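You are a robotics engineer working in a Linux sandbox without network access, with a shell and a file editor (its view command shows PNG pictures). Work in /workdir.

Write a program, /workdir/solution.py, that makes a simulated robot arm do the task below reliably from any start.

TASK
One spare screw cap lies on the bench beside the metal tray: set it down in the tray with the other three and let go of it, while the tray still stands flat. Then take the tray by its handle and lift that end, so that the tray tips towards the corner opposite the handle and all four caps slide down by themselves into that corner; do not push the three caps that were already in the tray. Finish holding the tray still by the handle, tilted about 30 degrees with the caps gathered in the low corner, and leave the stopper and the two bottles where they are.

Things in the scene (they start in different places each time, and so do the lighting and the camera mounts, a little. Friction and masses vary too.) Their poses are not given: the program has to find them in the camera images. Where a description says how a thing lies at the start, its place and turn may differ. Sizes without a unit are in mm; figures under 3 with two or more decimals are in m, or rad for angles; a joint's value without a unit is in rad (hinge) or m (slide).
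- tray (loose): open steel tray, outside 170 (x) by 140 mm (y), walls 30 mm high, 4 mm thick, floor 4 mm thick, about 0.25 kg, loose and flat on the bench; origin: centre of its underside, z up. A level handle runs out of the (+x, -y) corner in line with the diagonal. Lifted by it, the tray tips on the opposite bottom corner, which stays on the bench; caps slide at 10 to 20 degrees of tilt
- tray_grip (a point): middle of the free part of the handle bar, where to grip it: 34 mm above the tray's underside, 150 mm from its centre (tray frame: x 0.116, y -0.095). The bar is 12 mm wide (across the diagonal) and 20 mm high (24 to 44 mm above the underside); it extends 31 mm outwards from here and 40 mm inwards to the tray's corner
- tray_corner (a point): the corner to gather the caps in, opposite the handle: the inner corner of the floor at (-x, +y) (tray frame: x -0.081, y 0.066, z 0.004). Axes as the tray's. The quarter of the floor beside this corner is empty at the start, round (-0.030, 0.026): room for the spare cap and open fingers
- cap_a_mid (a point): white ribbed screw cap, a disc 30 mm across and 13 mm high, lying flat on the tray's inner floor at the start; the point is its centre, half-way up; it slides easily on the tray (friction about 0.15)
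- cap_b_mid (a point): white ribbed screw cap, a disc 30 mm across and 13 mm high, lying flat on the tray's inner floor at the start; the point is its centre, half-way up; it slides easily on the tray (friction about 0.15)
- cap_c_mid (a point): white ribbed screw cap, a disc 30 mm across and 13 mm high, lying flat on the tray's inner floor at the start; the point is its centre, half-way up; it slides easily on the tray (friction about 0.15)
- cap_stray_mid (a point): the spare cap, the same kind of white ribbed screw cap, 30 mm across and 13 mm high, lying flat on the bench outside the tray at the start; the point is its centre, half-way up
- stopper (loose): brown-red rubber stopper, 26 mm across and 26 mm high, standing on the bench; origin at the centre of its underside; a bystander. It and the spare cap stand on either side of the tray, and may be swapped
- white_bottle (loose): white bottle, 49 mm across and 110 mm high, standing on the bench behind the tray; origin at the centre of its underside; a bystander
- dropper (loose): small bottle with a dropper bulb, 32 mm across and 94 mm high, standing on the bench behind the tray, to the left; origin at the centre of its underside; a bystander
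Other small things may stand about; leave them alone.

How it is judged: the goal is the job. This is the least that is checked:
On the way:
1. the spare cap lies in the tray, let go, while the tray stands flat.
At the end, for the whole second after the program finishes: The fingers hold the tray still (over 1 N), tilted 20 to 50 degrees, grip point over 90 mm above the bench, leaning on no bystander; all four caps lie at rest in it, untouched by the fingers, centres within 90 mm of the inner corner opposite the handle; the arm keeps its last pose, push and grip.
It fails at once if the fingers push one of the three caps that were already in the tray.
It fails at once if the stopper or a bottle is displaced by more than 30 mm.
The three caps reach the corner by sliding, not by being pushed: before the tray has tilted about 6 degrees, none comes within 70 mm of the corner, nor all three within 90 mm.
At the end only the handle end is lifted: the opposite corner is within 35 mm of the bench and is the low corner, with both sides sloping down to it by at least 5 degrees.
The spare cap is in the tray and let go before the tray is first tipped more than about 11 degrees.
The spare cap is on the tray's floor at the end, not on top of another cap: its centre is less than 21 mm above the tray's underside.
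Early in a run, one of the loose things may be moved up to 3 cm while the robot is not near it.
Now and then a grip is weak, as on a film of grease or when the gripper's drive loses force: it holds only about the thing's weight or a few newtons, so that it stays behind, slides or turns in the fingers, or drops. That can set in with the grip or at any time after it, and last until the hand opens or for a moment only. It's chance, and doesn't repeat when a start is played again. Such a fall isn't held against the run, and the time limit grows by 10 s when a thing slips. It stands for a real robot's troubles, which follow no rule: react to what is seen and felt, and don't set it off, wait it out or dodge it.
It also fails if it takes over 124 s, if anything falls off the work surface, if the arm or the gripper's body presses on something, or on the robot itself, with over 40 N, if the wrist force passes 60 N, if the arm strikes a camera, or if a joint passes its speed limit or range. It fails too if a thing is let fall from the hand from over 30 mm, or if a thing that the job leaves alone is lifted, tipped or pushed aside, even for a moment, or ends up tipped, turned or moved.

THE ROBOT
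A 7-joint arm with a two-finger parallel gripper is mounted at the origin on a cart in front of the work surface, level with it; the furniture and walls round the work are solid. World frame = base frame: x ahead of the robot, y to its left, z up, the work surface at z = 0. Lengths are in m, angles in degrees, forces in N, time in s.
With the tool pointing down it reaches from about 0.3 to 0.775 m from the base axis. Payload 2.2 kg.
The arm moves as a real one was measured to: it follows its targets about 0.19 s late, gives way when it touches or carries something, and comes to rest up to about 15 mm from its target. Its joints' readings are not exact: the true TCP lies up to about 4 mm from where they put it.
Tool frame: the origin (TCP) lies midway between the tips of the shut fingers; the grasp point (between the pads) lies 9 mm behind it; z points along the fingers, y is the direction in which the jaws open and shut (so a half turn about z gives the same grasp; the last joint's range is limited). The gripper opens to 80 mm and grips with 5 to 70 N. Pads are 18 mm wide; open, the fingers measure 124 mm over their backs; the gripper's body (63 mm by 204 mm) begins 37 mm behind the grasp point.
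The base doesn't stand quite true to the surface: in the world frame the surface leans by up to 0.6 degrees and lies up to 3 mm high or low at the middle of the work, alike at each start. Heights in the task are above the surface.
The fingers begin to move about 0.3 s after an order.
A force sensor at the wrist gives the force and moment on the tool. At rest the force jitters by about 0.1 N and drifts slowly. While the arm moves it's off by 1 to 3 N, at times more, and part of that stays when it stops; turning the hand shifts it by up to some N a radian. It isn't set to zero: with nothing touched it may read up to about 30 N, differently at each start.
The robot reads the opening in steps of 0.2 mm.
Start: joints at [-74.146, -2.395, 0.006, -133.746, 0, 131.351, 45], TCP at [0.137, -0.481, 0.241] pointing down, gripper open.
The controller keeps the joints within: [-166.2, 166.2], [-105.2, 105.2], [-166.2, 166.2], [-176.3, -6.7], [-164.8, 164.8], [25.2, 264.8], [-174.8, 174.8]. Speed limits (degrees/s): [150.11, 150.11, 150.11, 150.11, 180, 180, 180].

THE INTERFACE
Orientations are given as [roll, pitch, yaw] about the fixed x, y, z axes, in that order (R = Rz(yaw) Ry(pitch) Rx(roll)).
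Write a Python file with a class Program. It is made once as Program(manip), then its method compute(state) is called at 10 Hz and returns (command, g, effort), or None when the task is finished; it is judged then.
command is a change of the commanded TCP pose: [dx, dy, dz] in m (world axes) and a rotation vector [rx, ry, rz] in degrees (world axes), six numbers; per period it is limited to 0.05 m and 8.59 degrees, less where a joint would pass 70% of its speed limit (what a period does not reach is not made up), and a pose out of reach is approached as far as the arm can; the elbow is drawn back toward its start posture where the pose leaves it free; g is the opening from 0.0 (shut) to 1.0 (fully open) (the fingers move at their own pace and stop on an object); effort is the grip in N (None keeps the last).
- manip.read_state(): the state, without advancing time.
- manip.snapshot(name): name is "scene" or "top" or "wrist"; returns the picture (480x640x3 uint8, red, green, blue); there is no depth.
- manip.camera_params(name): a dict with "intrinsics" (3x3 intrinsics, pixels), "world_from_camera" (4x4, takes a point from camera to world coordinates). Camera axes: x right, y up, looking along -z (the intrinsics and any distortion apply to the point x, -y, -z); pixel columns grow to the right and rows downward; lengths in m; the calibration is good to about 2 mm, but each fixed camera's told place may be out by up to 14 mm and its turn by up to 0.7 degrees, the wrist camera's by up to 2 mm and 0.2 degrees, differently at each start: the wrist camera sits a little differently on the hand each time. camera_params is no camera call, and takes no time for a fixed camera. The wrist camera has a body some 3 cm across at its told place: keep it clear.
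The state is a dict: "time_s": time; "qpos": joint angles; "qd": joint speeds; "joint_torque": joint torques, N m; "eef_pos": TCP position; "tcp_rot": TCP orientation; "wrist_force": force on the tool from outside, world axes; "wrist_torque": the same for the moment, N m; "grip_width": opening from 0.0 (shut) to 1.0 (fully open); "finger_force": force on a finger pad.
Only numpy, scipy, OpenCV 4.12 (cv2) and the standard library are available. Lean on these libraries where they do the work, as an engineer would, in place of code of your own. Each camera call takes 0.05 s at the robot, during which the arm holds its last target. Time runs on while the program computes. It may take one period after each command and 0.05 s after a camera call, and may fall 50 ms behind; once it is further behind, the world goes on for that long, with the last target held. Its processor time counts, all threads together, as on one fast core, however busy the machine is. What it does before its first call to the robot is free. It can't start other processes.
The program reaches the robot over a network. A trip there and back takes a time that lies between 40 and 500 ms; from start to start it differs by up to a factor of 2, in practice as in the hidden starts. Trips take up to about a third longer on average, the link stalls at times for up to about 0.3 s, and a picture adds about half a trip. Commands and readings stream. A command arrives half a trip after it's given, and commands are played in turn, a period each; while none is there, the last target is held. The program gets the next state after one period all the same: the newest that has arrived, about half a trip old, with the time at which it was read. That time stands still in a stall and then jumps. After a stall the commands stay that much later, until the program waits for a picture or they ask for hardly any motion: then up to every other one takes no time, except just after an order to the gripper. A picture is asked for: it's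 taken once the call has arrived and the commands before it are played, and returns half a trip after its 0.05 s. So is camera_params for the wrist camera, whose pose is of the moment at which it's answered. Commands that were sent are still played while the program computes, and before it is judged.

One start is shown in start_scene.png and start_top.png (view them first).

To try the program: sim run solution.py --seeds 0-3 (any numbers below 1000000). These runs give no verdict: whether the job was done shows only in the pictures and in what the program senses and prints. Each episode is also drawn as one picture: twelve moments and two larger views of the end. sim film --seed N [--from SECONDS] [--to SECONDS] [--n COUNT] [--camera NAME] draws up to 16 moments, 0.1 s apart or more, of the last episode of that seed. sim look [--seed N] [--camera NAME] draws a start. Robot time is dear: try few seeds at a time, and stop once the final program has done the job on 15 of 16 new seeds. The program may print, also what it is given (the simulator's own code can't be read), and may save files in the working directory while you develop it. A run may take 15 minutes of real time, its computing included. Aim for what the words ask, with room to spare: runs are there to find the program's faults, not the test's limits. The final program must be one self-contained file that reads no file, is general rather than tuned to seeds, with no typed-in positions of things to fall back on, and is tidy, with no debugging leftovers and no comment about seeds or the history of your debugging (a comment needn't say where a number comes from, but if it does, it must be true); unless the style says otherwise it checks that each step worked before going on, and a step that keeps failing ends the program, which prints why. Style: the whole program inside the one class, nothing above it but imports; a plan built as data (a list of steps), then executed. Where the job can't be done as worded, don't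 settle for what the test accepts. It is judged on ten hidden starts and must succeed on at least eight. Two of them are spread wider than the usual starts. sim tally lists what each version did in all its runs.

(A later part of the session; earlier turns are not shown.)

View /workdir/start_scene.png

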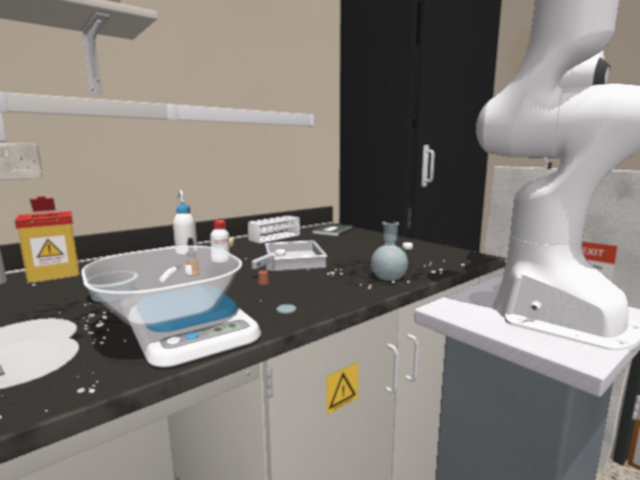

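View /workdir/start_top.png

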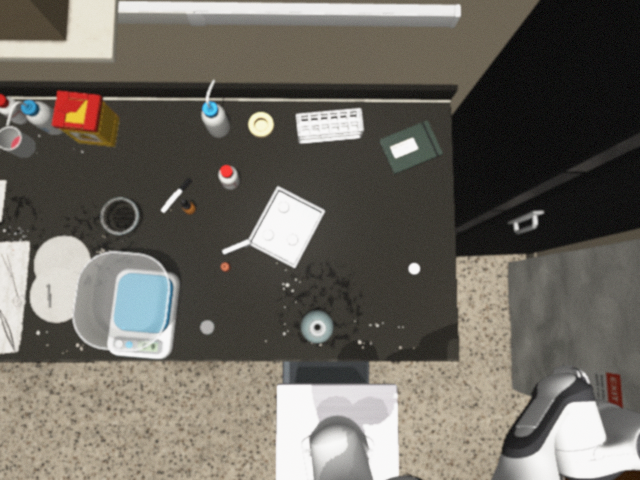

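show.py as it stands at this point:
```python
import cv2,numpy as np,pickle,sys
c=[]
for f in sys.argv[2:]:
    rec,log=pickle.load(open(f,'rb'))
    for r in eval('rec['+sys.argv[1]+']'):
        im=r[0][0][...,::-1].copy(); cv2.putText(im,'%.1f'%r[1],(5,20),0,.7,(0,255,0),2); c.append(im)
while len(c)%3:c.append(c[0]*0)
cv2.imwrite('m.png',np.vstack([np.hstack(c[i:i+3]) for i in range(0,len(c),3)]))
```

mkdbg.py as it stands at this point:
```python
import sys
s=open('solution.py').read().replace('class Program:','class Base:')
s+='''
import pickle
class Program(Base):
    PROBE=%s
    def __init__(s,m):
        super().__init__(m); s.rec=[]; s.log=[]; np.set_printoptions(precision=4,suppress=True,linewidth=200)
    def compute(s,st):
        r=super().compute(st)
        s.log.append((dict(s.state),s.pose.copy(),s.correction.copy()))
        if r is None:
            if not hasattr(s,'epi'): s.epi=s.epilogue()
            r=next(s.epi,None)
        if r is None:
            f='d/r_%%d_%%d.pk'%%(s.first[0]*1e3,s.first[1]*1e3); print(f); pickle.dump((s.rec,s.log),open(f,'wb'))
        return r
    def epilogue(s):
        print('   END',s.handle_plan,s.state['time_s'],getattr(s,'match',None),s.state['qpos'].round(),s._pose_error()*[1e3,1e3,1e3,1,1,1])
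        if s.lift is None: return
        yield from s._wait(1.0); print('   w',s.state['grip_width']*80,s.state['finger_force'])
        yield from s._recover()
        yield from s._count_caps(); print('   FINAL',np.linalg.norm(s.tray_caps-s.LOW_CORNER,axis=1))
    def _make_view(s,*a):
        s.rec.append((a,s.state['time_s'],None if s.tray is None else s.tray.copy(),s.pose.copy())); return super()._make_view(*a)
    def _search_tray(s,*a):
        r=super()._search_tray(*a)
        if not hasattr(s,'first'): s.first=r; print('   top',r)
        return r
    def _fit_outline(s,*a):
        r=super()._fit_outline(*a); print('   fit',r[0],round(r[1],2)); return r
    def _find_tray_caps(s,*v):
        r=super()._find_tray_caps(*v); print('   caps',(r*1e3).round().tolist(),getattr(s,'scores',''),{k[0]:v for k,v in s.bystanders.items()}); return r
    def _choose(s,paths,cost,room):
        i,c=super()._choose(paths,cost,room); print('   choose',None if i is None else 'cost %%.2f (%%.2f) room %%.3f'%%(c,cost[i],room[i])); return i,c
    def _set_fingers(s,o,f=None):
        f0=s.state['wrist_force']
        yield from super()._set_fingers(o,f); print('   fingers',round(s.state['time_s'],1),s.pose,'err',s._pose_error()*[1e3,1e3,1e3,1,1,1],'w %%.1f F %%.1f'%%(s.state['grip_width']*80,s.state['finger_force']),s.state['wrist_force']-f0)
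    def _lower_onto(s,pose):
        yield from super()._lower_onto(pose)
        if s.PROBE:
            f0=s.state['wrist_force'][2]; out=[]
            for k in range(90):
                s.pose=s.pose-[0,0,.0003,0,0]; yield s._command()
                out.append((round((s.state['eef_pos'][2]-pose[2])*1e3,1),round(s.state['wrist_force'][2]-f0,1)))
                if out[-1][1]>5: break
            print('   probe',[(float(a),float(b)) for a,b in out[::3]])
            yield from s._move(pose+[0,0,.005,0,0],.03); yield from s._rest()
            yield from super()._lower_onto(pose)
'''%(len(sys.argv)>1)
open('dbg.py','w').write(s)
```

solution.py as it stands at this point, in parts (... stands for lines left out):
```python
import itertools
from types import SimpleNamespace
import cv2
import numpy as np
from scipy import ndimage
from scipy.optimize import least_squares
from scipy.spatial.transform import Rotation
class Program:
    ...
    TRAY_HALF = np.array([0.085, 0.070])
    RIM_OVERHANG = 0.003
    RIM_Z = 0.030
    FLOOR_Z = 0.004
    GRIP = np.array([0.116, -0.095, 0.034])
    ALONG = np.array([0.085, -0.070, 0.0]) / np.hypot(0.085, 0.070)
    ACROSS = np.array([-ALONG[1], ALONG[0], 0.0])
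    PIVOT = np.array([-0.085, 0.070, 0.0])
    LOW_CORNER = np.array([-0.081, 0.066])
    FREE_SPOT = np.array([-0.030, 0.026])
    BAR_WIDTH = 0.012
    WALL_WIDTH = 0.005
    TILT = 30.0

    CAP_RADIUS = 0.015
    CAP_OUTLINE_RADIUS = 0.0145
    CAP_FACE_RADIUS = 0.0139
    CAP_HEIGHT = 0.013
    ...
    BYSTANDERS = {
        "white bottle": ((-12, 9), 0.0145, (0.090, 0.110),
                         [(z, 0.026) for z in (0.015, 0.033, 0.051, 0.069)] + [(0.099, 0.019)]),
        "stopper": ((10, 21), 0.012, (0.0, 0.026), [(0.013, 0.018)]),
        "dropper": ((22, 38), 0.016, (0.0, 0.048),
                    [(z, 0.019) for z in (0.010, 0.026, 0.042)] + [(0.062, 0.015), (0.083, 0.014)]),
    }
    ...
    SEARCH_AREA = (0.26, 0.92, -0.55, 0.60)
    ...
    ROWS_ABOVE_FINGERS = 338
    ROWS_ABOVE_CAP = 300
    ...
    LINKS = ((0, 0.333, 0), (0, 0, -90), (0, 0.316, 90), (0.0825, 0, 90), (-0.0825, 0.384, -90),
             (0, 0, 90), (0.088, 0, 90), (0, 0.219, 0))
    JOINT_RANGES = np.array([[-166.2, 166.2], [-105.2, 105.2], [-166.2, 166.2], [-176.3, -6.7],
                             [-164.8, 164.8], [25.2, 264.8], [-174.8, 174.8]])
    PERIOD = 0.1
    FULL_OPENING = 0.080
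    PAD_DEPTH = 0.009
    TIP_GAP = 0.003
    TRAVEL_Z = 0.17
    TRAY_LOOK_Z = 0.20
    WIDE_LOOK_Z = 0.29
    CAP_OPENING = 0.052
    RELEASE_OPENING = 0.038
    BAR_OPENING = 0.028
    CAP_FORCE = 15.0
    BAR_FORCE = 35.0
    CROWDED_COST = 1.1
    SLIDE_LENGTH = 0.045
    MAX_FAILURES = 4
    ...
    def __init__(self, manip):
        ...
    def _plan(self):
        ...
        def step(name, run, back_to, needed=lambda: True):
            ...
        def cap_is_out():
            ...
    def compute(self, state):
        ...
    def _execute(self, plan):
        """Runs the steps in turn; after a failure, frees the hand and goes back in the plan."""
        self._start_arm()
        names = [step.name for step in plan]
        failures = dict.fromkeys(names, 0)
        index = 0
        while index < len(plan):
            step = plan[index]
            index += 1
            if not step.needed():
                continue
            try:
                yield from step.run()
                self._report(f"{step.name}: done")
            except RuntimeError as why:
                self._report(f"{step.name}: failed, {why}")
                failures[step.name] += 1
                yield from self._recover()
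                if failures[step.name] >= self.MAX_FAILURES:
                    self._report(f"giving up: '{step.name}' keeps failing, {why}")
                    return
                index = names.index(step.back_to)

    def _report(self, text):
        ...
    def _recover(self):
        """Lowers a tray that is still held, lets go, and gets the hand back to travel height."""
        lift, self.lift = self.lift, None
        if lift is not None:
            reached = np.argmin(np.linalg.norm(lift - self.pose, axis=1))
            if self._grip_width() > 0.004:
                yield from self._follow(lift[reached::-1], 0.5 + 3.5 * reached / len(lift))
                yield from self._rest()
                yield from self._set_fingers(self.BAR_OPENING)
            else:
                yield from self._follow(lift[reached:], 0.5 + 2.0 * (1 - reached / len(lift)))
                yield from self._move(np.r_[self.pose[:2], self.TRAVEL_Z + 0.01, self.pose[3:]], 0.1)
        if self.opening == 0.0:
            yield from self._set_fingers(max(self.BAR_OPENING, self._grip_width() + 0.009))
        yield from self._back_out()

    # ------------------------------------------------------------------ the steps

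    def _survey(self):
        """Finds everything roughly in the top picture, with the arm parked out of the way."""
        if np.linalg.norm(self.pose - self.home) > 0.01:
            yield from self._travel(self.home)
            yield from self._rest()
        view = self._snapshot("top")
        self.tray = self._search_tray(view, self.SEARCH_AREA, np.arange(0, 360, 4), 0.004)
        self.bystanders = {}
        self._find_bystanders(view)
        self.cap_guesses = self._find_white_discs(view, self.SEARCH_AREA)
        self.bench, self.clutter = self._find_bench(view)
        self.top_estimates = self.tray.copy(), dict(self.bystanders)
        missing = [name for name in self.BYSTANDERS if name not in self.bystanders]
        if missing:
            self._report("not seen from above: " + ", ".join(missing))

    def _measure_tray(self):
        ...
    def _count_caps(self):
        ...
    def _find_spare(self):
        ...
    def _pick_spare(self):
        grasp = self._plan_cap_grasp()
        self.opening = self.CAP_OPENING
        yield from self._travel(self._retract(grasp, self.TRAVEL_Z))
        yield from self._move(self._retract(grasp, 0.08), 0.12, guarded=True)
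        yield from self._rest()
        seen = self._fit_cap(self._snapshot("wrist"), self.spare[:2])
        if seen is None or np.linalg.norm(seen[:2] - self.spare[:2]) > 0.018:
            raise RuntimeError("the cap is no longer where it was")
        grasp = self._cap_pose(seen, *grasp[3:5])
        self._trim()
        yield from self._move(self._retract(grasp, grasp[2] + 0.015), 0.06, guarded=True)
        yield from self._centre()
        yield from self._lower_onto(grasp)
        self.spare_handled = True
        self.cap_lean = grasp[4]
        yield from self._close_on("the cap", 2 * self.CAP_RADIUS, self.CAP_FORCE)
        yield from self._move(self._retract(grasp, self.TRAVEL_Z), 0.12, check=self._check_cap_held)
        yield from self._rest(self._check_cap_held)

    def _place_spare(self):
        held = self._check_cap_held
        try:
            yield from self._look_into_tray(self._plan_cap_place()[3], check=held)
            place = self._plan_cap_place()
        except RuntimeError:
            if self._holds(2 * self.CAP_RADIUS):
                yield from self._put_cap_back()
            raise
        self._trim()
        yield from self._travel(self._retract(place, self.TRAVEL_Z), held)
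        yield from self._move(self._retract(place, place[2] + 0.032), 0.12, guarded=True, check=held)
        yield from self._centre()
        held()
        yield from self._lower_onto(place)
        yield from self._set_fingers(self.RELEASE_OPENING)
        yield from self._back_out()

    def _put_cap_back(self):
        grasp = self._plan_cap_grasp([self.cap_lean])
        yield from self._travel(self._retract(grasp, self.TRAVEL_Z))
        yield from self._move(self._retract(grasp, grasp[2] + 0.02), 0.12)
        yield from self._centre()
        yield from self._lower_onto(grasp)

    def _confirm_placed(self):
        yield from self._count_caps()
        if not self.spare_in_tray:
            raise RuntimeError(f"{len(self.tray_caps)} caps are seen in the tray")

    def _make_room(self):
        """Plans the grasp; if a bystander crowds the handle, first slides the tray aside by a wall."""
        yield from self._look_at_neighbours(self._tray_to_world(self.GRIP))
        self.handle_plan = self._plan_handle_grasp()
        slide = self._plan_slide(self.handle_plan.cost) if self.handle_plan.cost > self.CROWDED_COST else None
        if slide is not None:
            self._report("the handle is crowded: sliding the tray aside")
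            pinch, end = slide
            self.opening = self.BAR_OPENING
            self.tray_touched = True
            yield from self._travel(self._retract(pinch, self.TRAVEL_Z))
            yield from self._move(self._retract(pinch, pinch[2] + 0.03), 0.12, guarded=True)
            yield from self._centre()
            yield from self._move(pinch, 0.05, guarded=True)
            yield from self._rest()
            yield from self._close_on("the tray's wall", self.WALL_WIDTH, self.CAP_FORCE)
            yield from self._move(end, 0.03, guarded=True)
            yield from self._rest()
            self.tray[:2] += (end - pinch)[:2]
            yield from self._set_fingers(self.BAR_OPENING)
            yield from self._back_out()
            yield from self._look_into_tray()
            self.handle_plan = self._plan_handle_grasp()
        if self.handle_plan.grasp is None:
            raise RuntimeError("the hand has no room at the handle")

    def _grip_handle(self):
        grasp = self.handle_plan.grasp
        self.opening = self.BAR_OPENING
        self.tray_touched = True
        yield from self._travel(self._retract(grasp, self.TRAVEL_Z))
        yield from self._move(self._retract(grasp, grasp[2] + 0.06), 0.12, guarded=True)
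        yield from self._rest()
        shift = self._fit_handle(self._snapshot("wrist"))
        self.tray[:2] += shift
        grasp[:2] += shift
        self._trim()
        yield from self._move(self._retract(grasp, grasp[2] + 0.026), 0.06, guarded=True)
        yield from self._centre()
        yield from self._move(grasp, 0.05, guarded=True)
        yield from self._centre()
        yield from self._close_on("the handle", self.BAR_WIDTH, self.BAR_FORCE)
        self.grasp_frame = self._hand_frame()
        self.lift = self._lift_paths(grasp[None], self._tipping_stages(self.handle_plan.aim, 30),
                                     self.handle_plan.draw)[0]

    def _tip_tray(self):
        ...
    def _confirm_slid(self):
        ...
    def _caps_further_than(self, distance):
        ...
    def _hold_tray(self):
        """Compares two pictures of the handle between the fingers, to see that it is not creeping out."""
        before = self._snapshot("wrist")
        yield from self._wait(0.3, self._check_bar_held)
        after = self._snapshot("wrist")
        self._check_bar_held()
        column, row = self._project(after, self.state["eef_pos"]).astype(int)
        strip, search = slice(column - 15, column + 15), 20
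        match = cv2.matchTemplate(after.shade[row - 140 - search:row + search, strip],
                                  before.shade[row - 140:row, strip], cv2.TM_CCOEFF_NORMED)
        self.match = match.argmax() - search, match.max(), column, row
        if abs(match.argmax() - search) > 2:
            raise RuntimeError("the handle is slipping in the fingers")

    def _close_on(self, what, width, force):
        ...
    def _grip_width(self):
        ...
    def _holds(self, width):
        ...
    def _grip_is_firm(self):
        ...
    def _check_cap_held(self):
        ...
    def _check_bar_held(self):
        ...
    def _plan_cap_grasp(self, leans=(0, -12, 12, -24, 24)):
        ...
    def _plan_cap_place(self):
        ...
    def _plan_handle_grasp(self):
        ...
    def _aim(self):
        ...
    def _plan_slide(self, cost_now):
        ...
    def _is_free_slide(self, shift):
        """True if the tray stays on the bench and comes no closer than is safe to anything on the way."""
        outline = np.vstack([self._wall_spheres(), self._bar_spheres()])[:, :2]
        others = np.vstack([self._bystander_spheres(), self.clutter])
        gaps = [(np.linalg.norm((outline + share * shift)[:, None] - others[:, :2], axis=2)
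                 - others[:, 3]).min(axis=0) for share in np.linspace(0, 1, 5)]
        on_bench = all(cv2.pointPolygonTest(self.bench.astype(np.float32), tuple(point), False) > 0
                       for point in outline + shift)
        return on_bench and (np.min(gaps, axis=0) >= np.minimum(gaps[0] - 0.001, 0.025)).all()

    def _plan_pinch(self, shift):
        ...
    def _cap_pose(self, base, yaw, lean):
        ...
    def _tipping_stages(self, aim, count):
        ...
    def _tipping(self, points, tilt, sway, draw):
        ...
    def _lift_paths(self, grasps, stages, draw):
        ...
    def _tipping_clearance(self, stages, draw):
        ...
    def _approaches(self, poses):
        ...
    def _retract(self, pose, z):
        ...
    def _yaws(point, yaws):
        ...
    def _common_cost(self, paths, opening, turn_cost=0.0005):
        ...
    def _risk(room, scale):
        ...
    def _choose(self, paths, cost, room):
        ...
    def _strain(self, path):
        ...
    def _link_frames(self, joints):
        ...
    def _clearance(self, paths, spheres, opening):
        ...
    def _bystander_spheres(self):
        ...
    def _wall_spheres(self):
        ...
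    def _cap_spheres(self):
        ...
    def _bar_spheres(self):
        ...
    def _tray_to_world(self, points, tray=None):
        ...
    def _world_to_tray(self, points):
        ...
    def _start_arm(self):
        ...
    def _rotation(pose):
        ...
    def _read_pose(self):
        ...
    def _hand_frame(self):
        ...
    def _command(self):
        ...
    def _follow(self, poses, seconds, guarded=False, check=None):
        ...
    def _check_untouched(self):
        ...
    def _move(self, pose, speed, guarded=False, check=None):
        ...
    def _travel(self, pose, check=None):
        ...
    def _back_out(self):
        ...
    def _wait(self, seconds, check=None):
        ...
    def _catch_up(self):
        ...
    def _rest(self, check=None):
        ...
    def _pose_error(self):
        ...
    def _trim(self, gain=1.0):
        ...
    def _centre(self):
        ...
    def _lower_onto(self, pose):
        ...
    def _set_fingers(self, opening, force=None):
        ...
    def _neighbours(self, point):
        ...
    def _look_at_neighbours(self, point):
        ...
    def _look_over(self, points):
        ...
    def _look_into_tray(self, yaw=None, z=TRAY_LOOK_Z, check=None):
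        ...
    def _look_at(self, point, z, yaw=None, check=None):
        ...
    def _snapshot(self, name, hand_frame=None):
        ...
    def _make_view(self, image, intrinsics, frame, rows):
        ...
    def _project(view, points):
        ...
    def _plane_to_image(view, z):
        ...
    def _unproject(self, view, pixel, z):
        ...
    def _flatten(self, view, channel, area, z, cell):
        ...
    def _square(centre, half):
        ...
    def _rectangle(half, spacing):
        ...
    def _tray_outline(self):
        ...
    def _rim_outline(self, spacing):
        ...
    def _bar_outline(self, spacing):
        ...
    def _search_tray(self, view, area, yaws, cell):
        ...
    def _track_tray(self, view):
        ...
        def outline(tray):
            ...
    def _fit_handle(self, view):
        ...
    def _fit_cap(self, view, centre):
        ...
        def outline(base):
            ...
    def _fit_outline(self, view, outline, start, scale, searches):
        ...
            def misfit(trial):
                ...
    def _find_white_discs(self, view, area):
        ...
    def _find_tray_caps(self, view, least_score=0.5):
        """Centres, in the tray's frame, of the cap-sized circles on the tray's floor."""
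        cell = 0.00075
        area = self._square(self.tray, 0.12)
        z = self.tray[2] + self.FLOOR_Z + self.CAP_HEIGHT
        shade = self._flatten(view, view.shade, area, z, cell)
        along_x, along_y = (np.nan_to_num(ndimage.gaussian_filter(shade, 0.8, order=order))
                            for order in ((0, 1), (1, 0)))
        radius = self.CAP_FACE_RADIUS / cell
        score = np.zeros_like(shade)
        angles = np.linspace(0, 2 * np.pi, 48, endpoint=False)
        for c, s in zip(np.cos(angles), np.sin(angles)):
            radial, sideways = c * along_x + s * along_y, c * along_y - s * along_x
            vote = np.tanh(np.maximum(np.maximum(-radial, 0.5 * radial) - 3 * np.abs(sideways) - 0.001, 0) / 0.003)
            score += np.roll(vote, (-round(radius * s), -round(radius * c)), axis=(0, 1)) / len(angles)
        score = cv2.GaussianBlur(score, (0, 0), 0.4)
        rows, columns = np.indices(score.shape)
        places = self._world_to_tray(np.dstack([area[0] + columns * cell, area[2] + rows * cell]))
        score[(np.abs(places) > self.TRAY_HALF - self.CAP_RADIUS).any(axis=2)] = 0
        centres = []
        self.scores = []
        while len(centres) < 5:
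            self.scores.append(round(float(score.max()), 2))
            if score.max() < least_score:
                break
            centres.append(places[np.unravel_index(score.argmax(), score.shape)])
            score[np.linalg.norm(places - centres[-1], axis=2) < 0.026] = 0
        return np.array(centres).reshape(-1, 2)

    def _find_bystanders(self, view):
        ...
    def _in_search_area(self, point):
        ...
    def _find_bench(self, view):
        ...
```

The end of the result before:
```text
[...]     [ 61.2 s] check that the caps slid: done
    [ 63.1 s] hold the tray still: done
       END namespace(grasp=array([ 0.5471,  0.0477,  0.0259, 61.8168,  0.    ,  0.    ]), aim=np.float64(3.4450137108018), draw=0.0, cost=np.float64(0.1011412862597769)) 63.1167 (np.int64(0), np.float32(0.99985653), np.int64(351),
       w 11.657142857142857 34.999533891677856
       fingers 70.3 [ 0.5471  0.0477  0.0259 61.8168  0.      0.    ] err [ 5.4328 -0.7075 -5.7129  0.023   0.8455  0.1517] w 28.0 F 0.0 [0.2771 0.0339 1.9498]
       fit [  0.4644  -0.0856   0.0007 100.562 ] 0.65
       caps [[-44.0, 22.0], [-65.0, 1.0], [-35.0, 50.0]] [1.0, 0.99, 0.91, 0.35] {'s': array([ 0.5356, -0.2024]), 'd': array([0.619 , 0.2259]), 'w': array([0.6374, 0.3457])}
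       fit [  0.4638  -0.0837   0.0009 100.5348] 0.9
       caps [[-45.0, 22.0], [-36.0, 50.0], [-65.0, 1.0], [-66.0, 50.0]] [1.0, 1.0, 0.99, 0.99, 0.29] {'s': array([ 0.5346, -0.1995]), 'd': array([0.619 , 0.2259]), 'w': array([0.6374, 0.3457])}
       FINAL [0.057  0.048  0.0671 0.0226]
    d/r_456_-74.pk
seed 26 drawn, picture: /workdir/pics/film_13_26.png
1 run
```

```bash
cd /workdir; python3 - <<'E'
s=open('solution.py').read()
def rep(a,b):
    global s
    assert s.count(a)==1,(s.count(a),a)
    s=s.replace(a,b)
def between(a,b,new):
    global s
    i=s.index(a);j=s.index(b,i);s=s[:i]+new+s[j:]
rep('''                yield from self._recover()
                if failures''','''                try:
                    yield from self._recover()
                except RuntimeError as trouble:
                    self._report(f"giving up: the hand cannot be freed, {trouble}")
                    return
                if failures''')
rep('"""Lowers a tray that is still held, lets go,','"""Lowers whatever is still held, lets go,')
rep('''        if self.opening == 0.0:
            yield from self._set_fingers(max''','''        elif self._holds(2 * self.CAP_RADIUS) and self.opening == 0.0 and self.pose[2] > 0.02:
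            yield from self._put_cap_back()
        if self.opening == 0.0:
            yield from self._set_fingers(max''')
between("        try:\n            yield from self._look_into_tray(self._plan","        self._trim()",'''        seen_before = self.tray_caps
        yield from self._look_into_tray(self._plan_cap_place()[3], check=held)
        self.tray_caps = np.vstack([self.tray_caps, seen_before])  # a cap missed in one look is still avoided
        place = self._plan_cap_place()
''')
i=s.index("    def _put_cap_back");j=s.index("    def _confirm_placed");body=s[i:j];s=s[:i]+s[j:]
body=body.replace("        grasp = self._plan_cap_grasp([","        yield from self._back_out()\n        grasp = self._plan_cap_grasp([")
rep("    # ------------------------------------------------------------------ the steps\n",body+"    # ------------------------------------------------------------------ the steps\n")
rep('''            yield from self._move(pinch, 0.05, guarded=True)
            yield from self._rest()''','''            yield from self._move(pinch, 0.05, guarded=True)
            yield from self._centre()''')
rep("self._move(end, 0.03, guarded=True)","self._move(end, 0.04, guarded=True)")
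rep("WALL_WIDTH = 0.005","WALL_WIDTH = 0.004")
rep("        self.match = match.argmax() - search, match.max(), column, row\n","")
rep("        self.scores = []\n","")
between("        while len(centres) < 5:","            centres.append",'''        while len(centres) < 4 and score.max() >= least_score:
''')
rep('''        self.bench, self.clutter = self._find_bench(view)
''','''        self.bench, self.clutter = self._find_bench(view)
        self.cap_guesses = [guess for guess in self.cap_guesses if self._is_on_bench(guess)]
''')
rep('''        on_bench = all(cv2.pointPolygonTest(self.bench.astype(np.float32), tuple(point), False) > 0
                       for point in outline + shift)
        return on_bench and (np.min(gaps, axis=0) >= np.minimum(gaps[0] - 0.001, 0.025)).all()
''','''        return (all(self._is_on_bench(point) for point in outline + shift)
                and (np.min(gaps, axis=0) >= np.minimum(gaps[0] - 0.001, 0.025)).all())

    def _is_on_bench(self, point):
        return cv2.pointPolygonTest(self.bench.astype(np.float32), tuple(point), False) >= 0
''')
# the slide is a method of its own
i=s.index('            pinch, end = slide\n');j=s.index("            yield from self._look_into_tray()\n",i)
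body=''.join(l[4:] for l in s[i:j].splitlines(True)[1:])
s=s[:i]+"            yield from self._slide_tray(*slide)\n"+s[j:]
rep("    def _grip_handle(self):","    def _slide_tray(self, pinch, end):\n"+body+"\n    def _grip_handle(self):")
open('solution.py','w').write(s)
E
sed -i "s/print('   END',s.handle_plan,s.state\['time_s'\],getattr(s,'match',None),/print('   END',s.state['time_s'],/" mkdbg.py; python3 mkdbg.py; rm -f d/r_*.pk; sim run dbg.py --seeds 0-6 > b1.out; sim run dbg.py --seeds 31 >> b1.out; grep -E "^seed.*(ran|fail|stop)|peaks|failed|weak|crowded|END|FINAL|giving|Error|fingers.*F 15|F 35" b1.out | cut -c1-200
```

```text
seed 0: ran (71.63 s, 0.88 s of it while the program computed)
  peaks (forces smoothed over 0.04 s; joint_speed as a share of its limit): {'wrist_N': 2.31, 'joint_speed': 0.44}
       fingers 18.7 [   0.4607   -0.2372    0.0039 -130.       12.        0.    ] err [ 0.4211  0.5577 -0.5692 -0.0408  0.3504 -0.6961] w 29.2 F 15.0 [0.001  0.7858 0.2832]
       fingers 49.5 [ 0.5009 -0.1738  0.027  70.9578  0.      0.    ] err [ 0.3172  0.9028 -0.973   0.1818 -0.0242 -0.7357] w 11.7 F 35.0 [ 0.2494  0.2505 -0.0133]
       END 59.2667 [   8.   17.  -14. -124.  -35.  128.   -6.] [-2.5217  0.9546  2.9986  0.8398  0.3496  0.0676]
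       FINAL [0.0503 0.0237 0.0476 0.0634]
seed 1: ran (72.01 s, 1.19 s of it while the program computed)
  peaks (forces smoothed over 0.04 s; joint_speed as a share of its limit): {'wrist_N': 2.0, 'joint_speed': 0.54}
       fingers 21.1 [ 0.5365  0.3399  0.0061 80.      0.      0.    ] err [ 0.1795  0.0467 -0.6022 -0.0703 -0.0748  0.0113] w 29.2 F 15.0 [ 0.0331 -0.3919  0.1883]
       fingers 49.7 [  0.5285   0.1162   0.0359 141.3953  40.       0.    ] err [-0.0719 -0.8992 -1.2394  0.1316  0.2086 -0.0519] w 11.7 F 35.0 [-0.5508 -0.2828 -0.3102]
       END 59.1917 [  47.   16.  -11. -140.  -96.  116.   20.] [-1.0982 -2.3925  2.2159 -0.149   0.2859 -0.6355]
       FINAL [0.0635 0.0474 0.0473 0.0211]
seed 2: ran (84.45 s, 0.97 s of it while the program computed)
  peaks (forces smoothed over 0.04 s; joint_speed as a share of its limit): {'wrist_N': 3.06, 'joint_speed': 0.37}
       fingers 24.7 [  0.5186   0.2696   0.0072 150.      12.       0.    ] err [ 0.6672 -0.4562 -1.9977 -0.1654  0.0681  0.8891] w 29.2 F 15.0 [ 0.1271 -0.2968  0.2398]
       fingers 61.1 [ 0.4584 -0.0139  0.0269 45.597  10.      0.    ] err [ 0.2709  0.126  -1.879   0.2005  0.0927  0.0064] w 11.7 F 35.0 [-0.0275 -0.2311 -0.4681]
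       END 71.5083 [  19.   25.   -8. -111.  -19.  100.   19.] [-3.128  -1.0721  2.9218 -0.3424  0.7368 -0.0546]
       FINAL [0.0476 0.0208 0.0761 0.0471]
seed 3: ran (72.55 s, 1.15 s of it while the program computed)
  peaks (forces smoothed over 0.04 s; joint_speed as a share of its limit): {'wrist_N': 1.91, 'joint_speed': 0.32}
       fingers 19.6 [  0.4465  -0.197    0.0032 -70.       0.       0.    ] err [ 0.0967  0.6515 -0.6635 -0.0613  0.0485 -0.5162] w 29.2 F 15.0 [-0.0804 -0.2072 -0.277 ]
       fingers 49.3 [ 0.4602 -0.0429  0.0276 21.1987  0.      0.    ] err [ 0.8939  0.5445 -0.0915 -0.0848  0.0362 -0.3933] w 11.7 F 35.0 [ 0.2804 -0.2494 -0.6235]
       END 59.575 [   4.   23.   -3. -111.   -9.  104.   29.] [-1.3125 -1.4548  0.4201 -0.348   0.6453 -0.1158]
       FINAL [0.0647 0.0471 0.0203 0.047 ]
seed 4: ran (74.28 s, 1.49 s of it while the program computed)
  peaks (forces smoothed over 0.04 s; joint_speed as a share of its limit): {'wrist_N': 2.12, 'joint_speed': 0.41}
       fingers 19.3 [   0.5018   -0.2818   -0.0008 -100.        0.        0.    ] err [-0.2567 -0.2092 -0.7335 -0.1128  0.0954  0.1317] w 29.4 F 15.0 [ 0.0514 -0.1787 -0.4088]
       fingers 51.0 [ 0.5701 -0.1629  0.0248 67.2196  0.      0.    ] err [-0.2163  0.6915  0.4151  0.2637  0.2196 -0.2402] w 11.7 F 35.0 [-0.2619 -0.1908  0.0342]
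       END 61.3083 [  10.   28.  -15. -107.  -27.  121.   -9.] [0.0421 1.6105 1.9727 0.5526 0.0882 0.0778]
       FINAL [0.0763 0.0207 0.0472 0.0468]
seed 5: ran (66.85 s, 1.97 s of it while the program computed)
  peaks (forces smoothed over 0.04 s; joint_speed as a share of its limit): {'wrist_N': 2.58, 'joint_speed': 0.47}
       fingers 18.1 [  0.4392   0.1977   0.0036 -80.       0.       0.    ] err [-0.4184  0.4768 -0.6355  0.3543  0.1903 -0.2242] w 29.2 F 15.0 [0.2383 0.0288 0.0502]
       fingers 45.1 [  0.6694  -0.117    0.0259 102.0149  10.       0.    ] err [ 0.3188  0.6195 -1.3611  0.4245 -0.0846 -0.3205] w 11.7 F 35.0 [-0.1815 -0.188  -0.2404]
       END 54.4333 [  25.   35.  -27. -106.  -41.  137.  -23.] [-0.97    1.889   2.665   0.3701  0.0798 -0.3459]
       FINAL [0.0476 0.0633 0.0469 0.021 ]
seed 6: ran (92.35 s, 1.69 s of it while the program computed)
  peaks (forces smoothed over 0.04 s; joint_speed as a share of its limit): {'wrist_N': 1.08, 'joint_speed': 0.26}
    [ 16.2 s] pick up the spare cap: failed, the cap is no longer where it was
    [ 19.6 s] find the spare cap: failed, no cap is seen on the bench
    [ 40.9 s] pick up the spare cap: failed, the cap is no longer where it was
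    [ 44.2 s] find the spare cap: failed, no cap is seen on the bench
    [ 65.4 s] pick up the spare cap: failed, the cap is no longer where it was
    [ 68.6 s] find the spare cap: failed, no cap is seen on the bench
    [ 89.7 s] pick up the spare cap: failed, the cap is no longer where it was
    [ 90.7 s] giving up: 'pick up the spare cap' keeps failing, the cap is no longer where it was
       END 90.7083 [  40.    8.    7. -145.   -3.  153.  145.] [-2.4852  1.082  60.7717  0.3309  0.1596  0.2227]
seed 31: ran (91.11 s, 1.88 s of it while the program computed)
  peaks (forces smoothed over 0.04 s; joint_speed as a share of its limit): {'wrist_N': 5.33, 'joint_speed': 0.43}
       fingers 19.1 [  0.42    -0.2118   0.0013 -70.       0.       0.    ] err [ 0.09    0.589  -0.6823 -0.0522  0.0469 -0.5735] w 29.2 F 15.0 [-0.191  -0.0665 -0.2208]
    [ 41.4 s] the handle is crowded: sliding the tray aside
       fingers 49.7 [ 0.5109  0.0319  0.0174 42.9942  0.      0.    ] err [ 0.3621  0.3511 -0.7686  0.1512 -0.0015 -0.1358] w 3.9 F 15.0 [-0.4098 -0.1753  0.0234]
       END 78.6083 [ -15.   18.   16. -125.   39.  134.  103.] [-1.8466  1.0494  3.5793 -0.0805  0.2883  0.4216]
       FINAL [0.0472 0.0219 0.0639 0.0468]
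```

```bash
cd /workdir; awk '/^seed 6: ran/,/^seed 6 drawn/' b1.out | head -24 | cut -c1-220; f=$(awk '/^seed 6: ran/,/^seed 6 drawn/' b1.out | grep d/r_); python3 show.py 0:6 $f; awk '/^seed 31: ran/,/^seed 31 drawn/' b1.out | grep -E "s\]|fingers|choose"| cut -c1-200; grep -h "caps \[\[" b1.out | cut -c1-110 | head -20
```

View /workdir/m.png

```text
seed 6: ran (92.35 s, 1.69 s of it while the program computed)
  peaks (forces smoothed over 0.04 s; joint_speed as a share of its limit): {'wrist_N': 1.08, 'joint_speed': 0.26}
  printed:
       top [  0.504   0.078   0.    152.   ]
    [  0.7 s] survey the bench: done
       fit [  0.507    0.0757   0.0033 152.2016] 0.95
       caps [[49.0, 35.0], [59.0, -37.0], [-50.0, -20.0]]  {'s': array([ 0.5514, -0.1146]), 'd': array([0.5876, 0.2913]), 'w': array([0.7119, 0.0458])}
    [  8.7 s] measure the tray: done
       fit [0.3118 0.3365 0.0044] 0.79
    [ 12.5 s] find the spare cap: done
       choose cost 2.48 (2.48) room 0.068
       fit [0.3061 0.3434 0.0114] 0.48
    [ 16.2 s] pick up the spare cap: failed, the cap is no longer where it was
       fit [0.3152 0.3386 0.061 ] 1.0
    [ 19.6 s] find the spare cap: failed, no cap is seen on the bench
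    [ 25.8 s] survey the bench: done
       fit [  0.5071   0.0755   0.0032 152.2266] 0.94
       caps [[49.0, 35.0], [59.0, -37.0], [-50.0, -21.0]]  {'s': array([ 0.5512, -0.1149]), 'd': array([0.5878, 0.2914]), 'w': array([0.712 , 0.0458])}
    [ 33.7 s] measure the tray: done
       fit [0.3093 0.3373 0.0001] 0.77
    [ 37.1 s] find the spare cap: done
       choose cost 2.48 (2.48) room 0.068
       fit [0.3056 0.344  0.0098] 0.54
    [ 40.9 s] pick up the spare cap: failed, the cap is no longer where it was
    [  0.9 s] survey the bench: done
    [  6.4 s] measure the tray: done
    [  9.7 s] find the spare cap: done
       choose cost 0.00 (0.00) room 0.071
       fingers 19.1 [  0.42    -0.2118   0.0013 -70.       0.       0.    ] err [ 0.09    0.589  -0.6823 -0.0522  0.0469 -0.5735] w 29.2 F 15.0 [-0.191  -0.0665 -0.2208]
    [ 21.9 s] pick up the spare cap: done
       choose cost 0.76 (0.76) room 0.010
       choose cost 0.70 (0.70) room 0.011
       fingers 34.3 [ 0.5797 -0.0534  0.0082 12.      0.      0.    ] err [ 4.3576  0.0358 -0.1232  0.2982 -0.0084  0.0082] w 38.0 F 0.0 [-0.0489  0.0933  0.2701]
    [ 35.9 s] set the cap in the tray: done
    [ 38.2 s] check that the cap is in: done
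       choose cost 1.90 (1.90) room 0.007
       choose cost 2.15 (2.15) room 0.007
       choose None
       choose cost 1.38 (1.38) room 0.011
       choose cost 0.24 (0.24) room 0.024
       choose cost 0.04 (0.04) room 0.029
       choose cost 0.15 (0.15) room 0.028
       choose cost 0.42 (0.42) room 0.015
       choose cost 0.75 (0.75) room 0.016
       choose cost 0.71 (0.71) room 0.004
    [ 41.4 s] the handle is crowded: sliding the tray aside
       fingers 49.7 [ 0.5109  0.0319  0.0174 42.9942  0.      0.    ] err [ 0.3621  0.3511 -0.7686  0.1512 -0.0015 -0.1358] w 3.9 F 15.0 [-0.4098 -0.1753  0.0234]
       fingers 53.6 [ 0.4659  0.0319  0.0174 42.9942  0.      0.    ] err [-5.9622  0.3992  3.      0.0252 -0.0644 -0.2429] w 28.0 F 0.0 [-1.234  -0.2129 -3.9731]
       choose cost 0.35 (0.35) room 0.021
    [ 57.4 s] see to room at the handle: done
       fingers 68.7 [  0.5406   0.1299   0.0264 -86.6206   0.       0.    ] err [-0.1593 -0.4072 -1.0937 -0.1116  0.0516  0.1785] w 11.7 F 34.9 [-0.4882 -0.0257  0.3551]
    [ 68.9 s] grip the handle: done
    [ 76.1 s] tip the tray: done
    [ 76.8 s] check that the caps slid: done
    [ 78.6 s] hold the tray still: done
       fingers 85.6 [  0.5406   0.1299   0.0264 -86.6206   0.      -0.    ] err [ 7.7759  1.1445 -6.3658 -0.9619  0.0542  0.0305] w 28.0 F 0.0 [-0.7442 -0.2636  1.7612]
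       caps [[56.0, -34.0], [-18.0, -21.0], [17.0, 29.0]]  {'s': array([0.515, 0.393]), 'd': array([0.6539, 0.
       caps [[56.0, -34.0], [-18.0, -22.0], [17.0, 29.0]]  {'s': array([0.5119, 0.3861]), 'd': array([0.6508, 
       caps [[56.0, -34.0], [-37.0, 19.0], [-18.0, -21.0], [18.0, 28.0]]  {'s': array([0.5119, 0.3861]), 'd': 
       caps [[-67.0, 18.0], [-67.0, 47.0], [-36.0, 50.0], [-36.0, 21.0]]  {'s': array([0.5119, 0.3861]), 'd': 
       caps [[-36.0, -19.0], [25.0, 19.0], [46.0, -40.0]]  {'s': array([ 0.5138, -0.2597]), 'w': array([0.6188
       caps [[46.0, -40.0], [-36.0, -18.0], [24.0, 20.0]]  {'s': array([ 0.5295, -0.2798]), 'w': array([0.6345
       caps [[-27.0, 22.0], [46.0, -40.0], [-36.0, -17.0], [24.0, 20.0]]  {'s': array([ 0.5295, -0.2798]), 'w'
       caps [[-37.0, 21.0], [-36.0, 51.0], [-67.0, 21.0], [-66.0, 51.0]]  {'s': array([ 0.5295, -0.2798]), 'w'
       caps [[52.0, -35.0], [-42.0, -35.0], [-2.0, 23.0]]  {'s': array([ 0.5071, -0.2406]), 'd': array([0.6019
       caps [[53.0, -35.0], [-43.0, -36.0], [-2.0, 22.0]]  {'s': array([ 0.4991, -0.2492]), 'd': array([0.5977
       caps [[50.0, -36.0], [-40.0, 24.0], [-44.0, -35.0], [-3.0, 22.0]]  {'s': array([ 0.4991, -0.2492]), 'd'
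       caps [[-36.0, 51.0], [-66.0, 51.0], [-13.0, 32.0], [-66.0, 21.0]]  {'s': array([ 0.4991, -0.2492]), 'd'
       caps [[15.0, 14.0], [43.0, -39.0], [-49.0, -25.0]]  {'s': array([0.3708, 0.2416]), 'w': array([0.6058, 
       caps [[14.0, 14.0], [-49.0, -24.0], [41.0, -39.0]]  {'s': array([0.3729, 0.2452]), 'w': array([0.6079, 
       caps [[14.0, 14.0], [41.0, -39.0], [-24.0, 35.0], [-49.0, -24.0]]  {'s': array([0.3729, 0.2452]), 'w': 
       caps [[-35.0, 20.0], [-36.0, 51.0], [-67.0, 51.0], [-67.0, 21.0]]  {'s': array([0.3729, 0.2452]), 'w': 
       caps [[48.0, 41.0], [52.0, -40.0], [-46.0, -25.0]]  {'s': array([0.5075, 0.3701]), 'd': array([0.6001, 
       caps [[53.0, -40.0], [-46.0, -24.0], [47.0, 42.0]]  {'s': array([0.5235, 0.3599]), 'd': array([0.6161, 
       caps [[53.0, -40.0], [47.0, 42.0], [-20.0, 23.0], [-46.0, -24.0]]  {'s': array([0.5235, 0.3599]), 'd': 
       caps [[-66.0, -9.0], [-66.0, 52.0], [-66.0, 21.0], [-36.0, 51.0]]  {'s': array([0.5235, 0.3599]), 'd':
```

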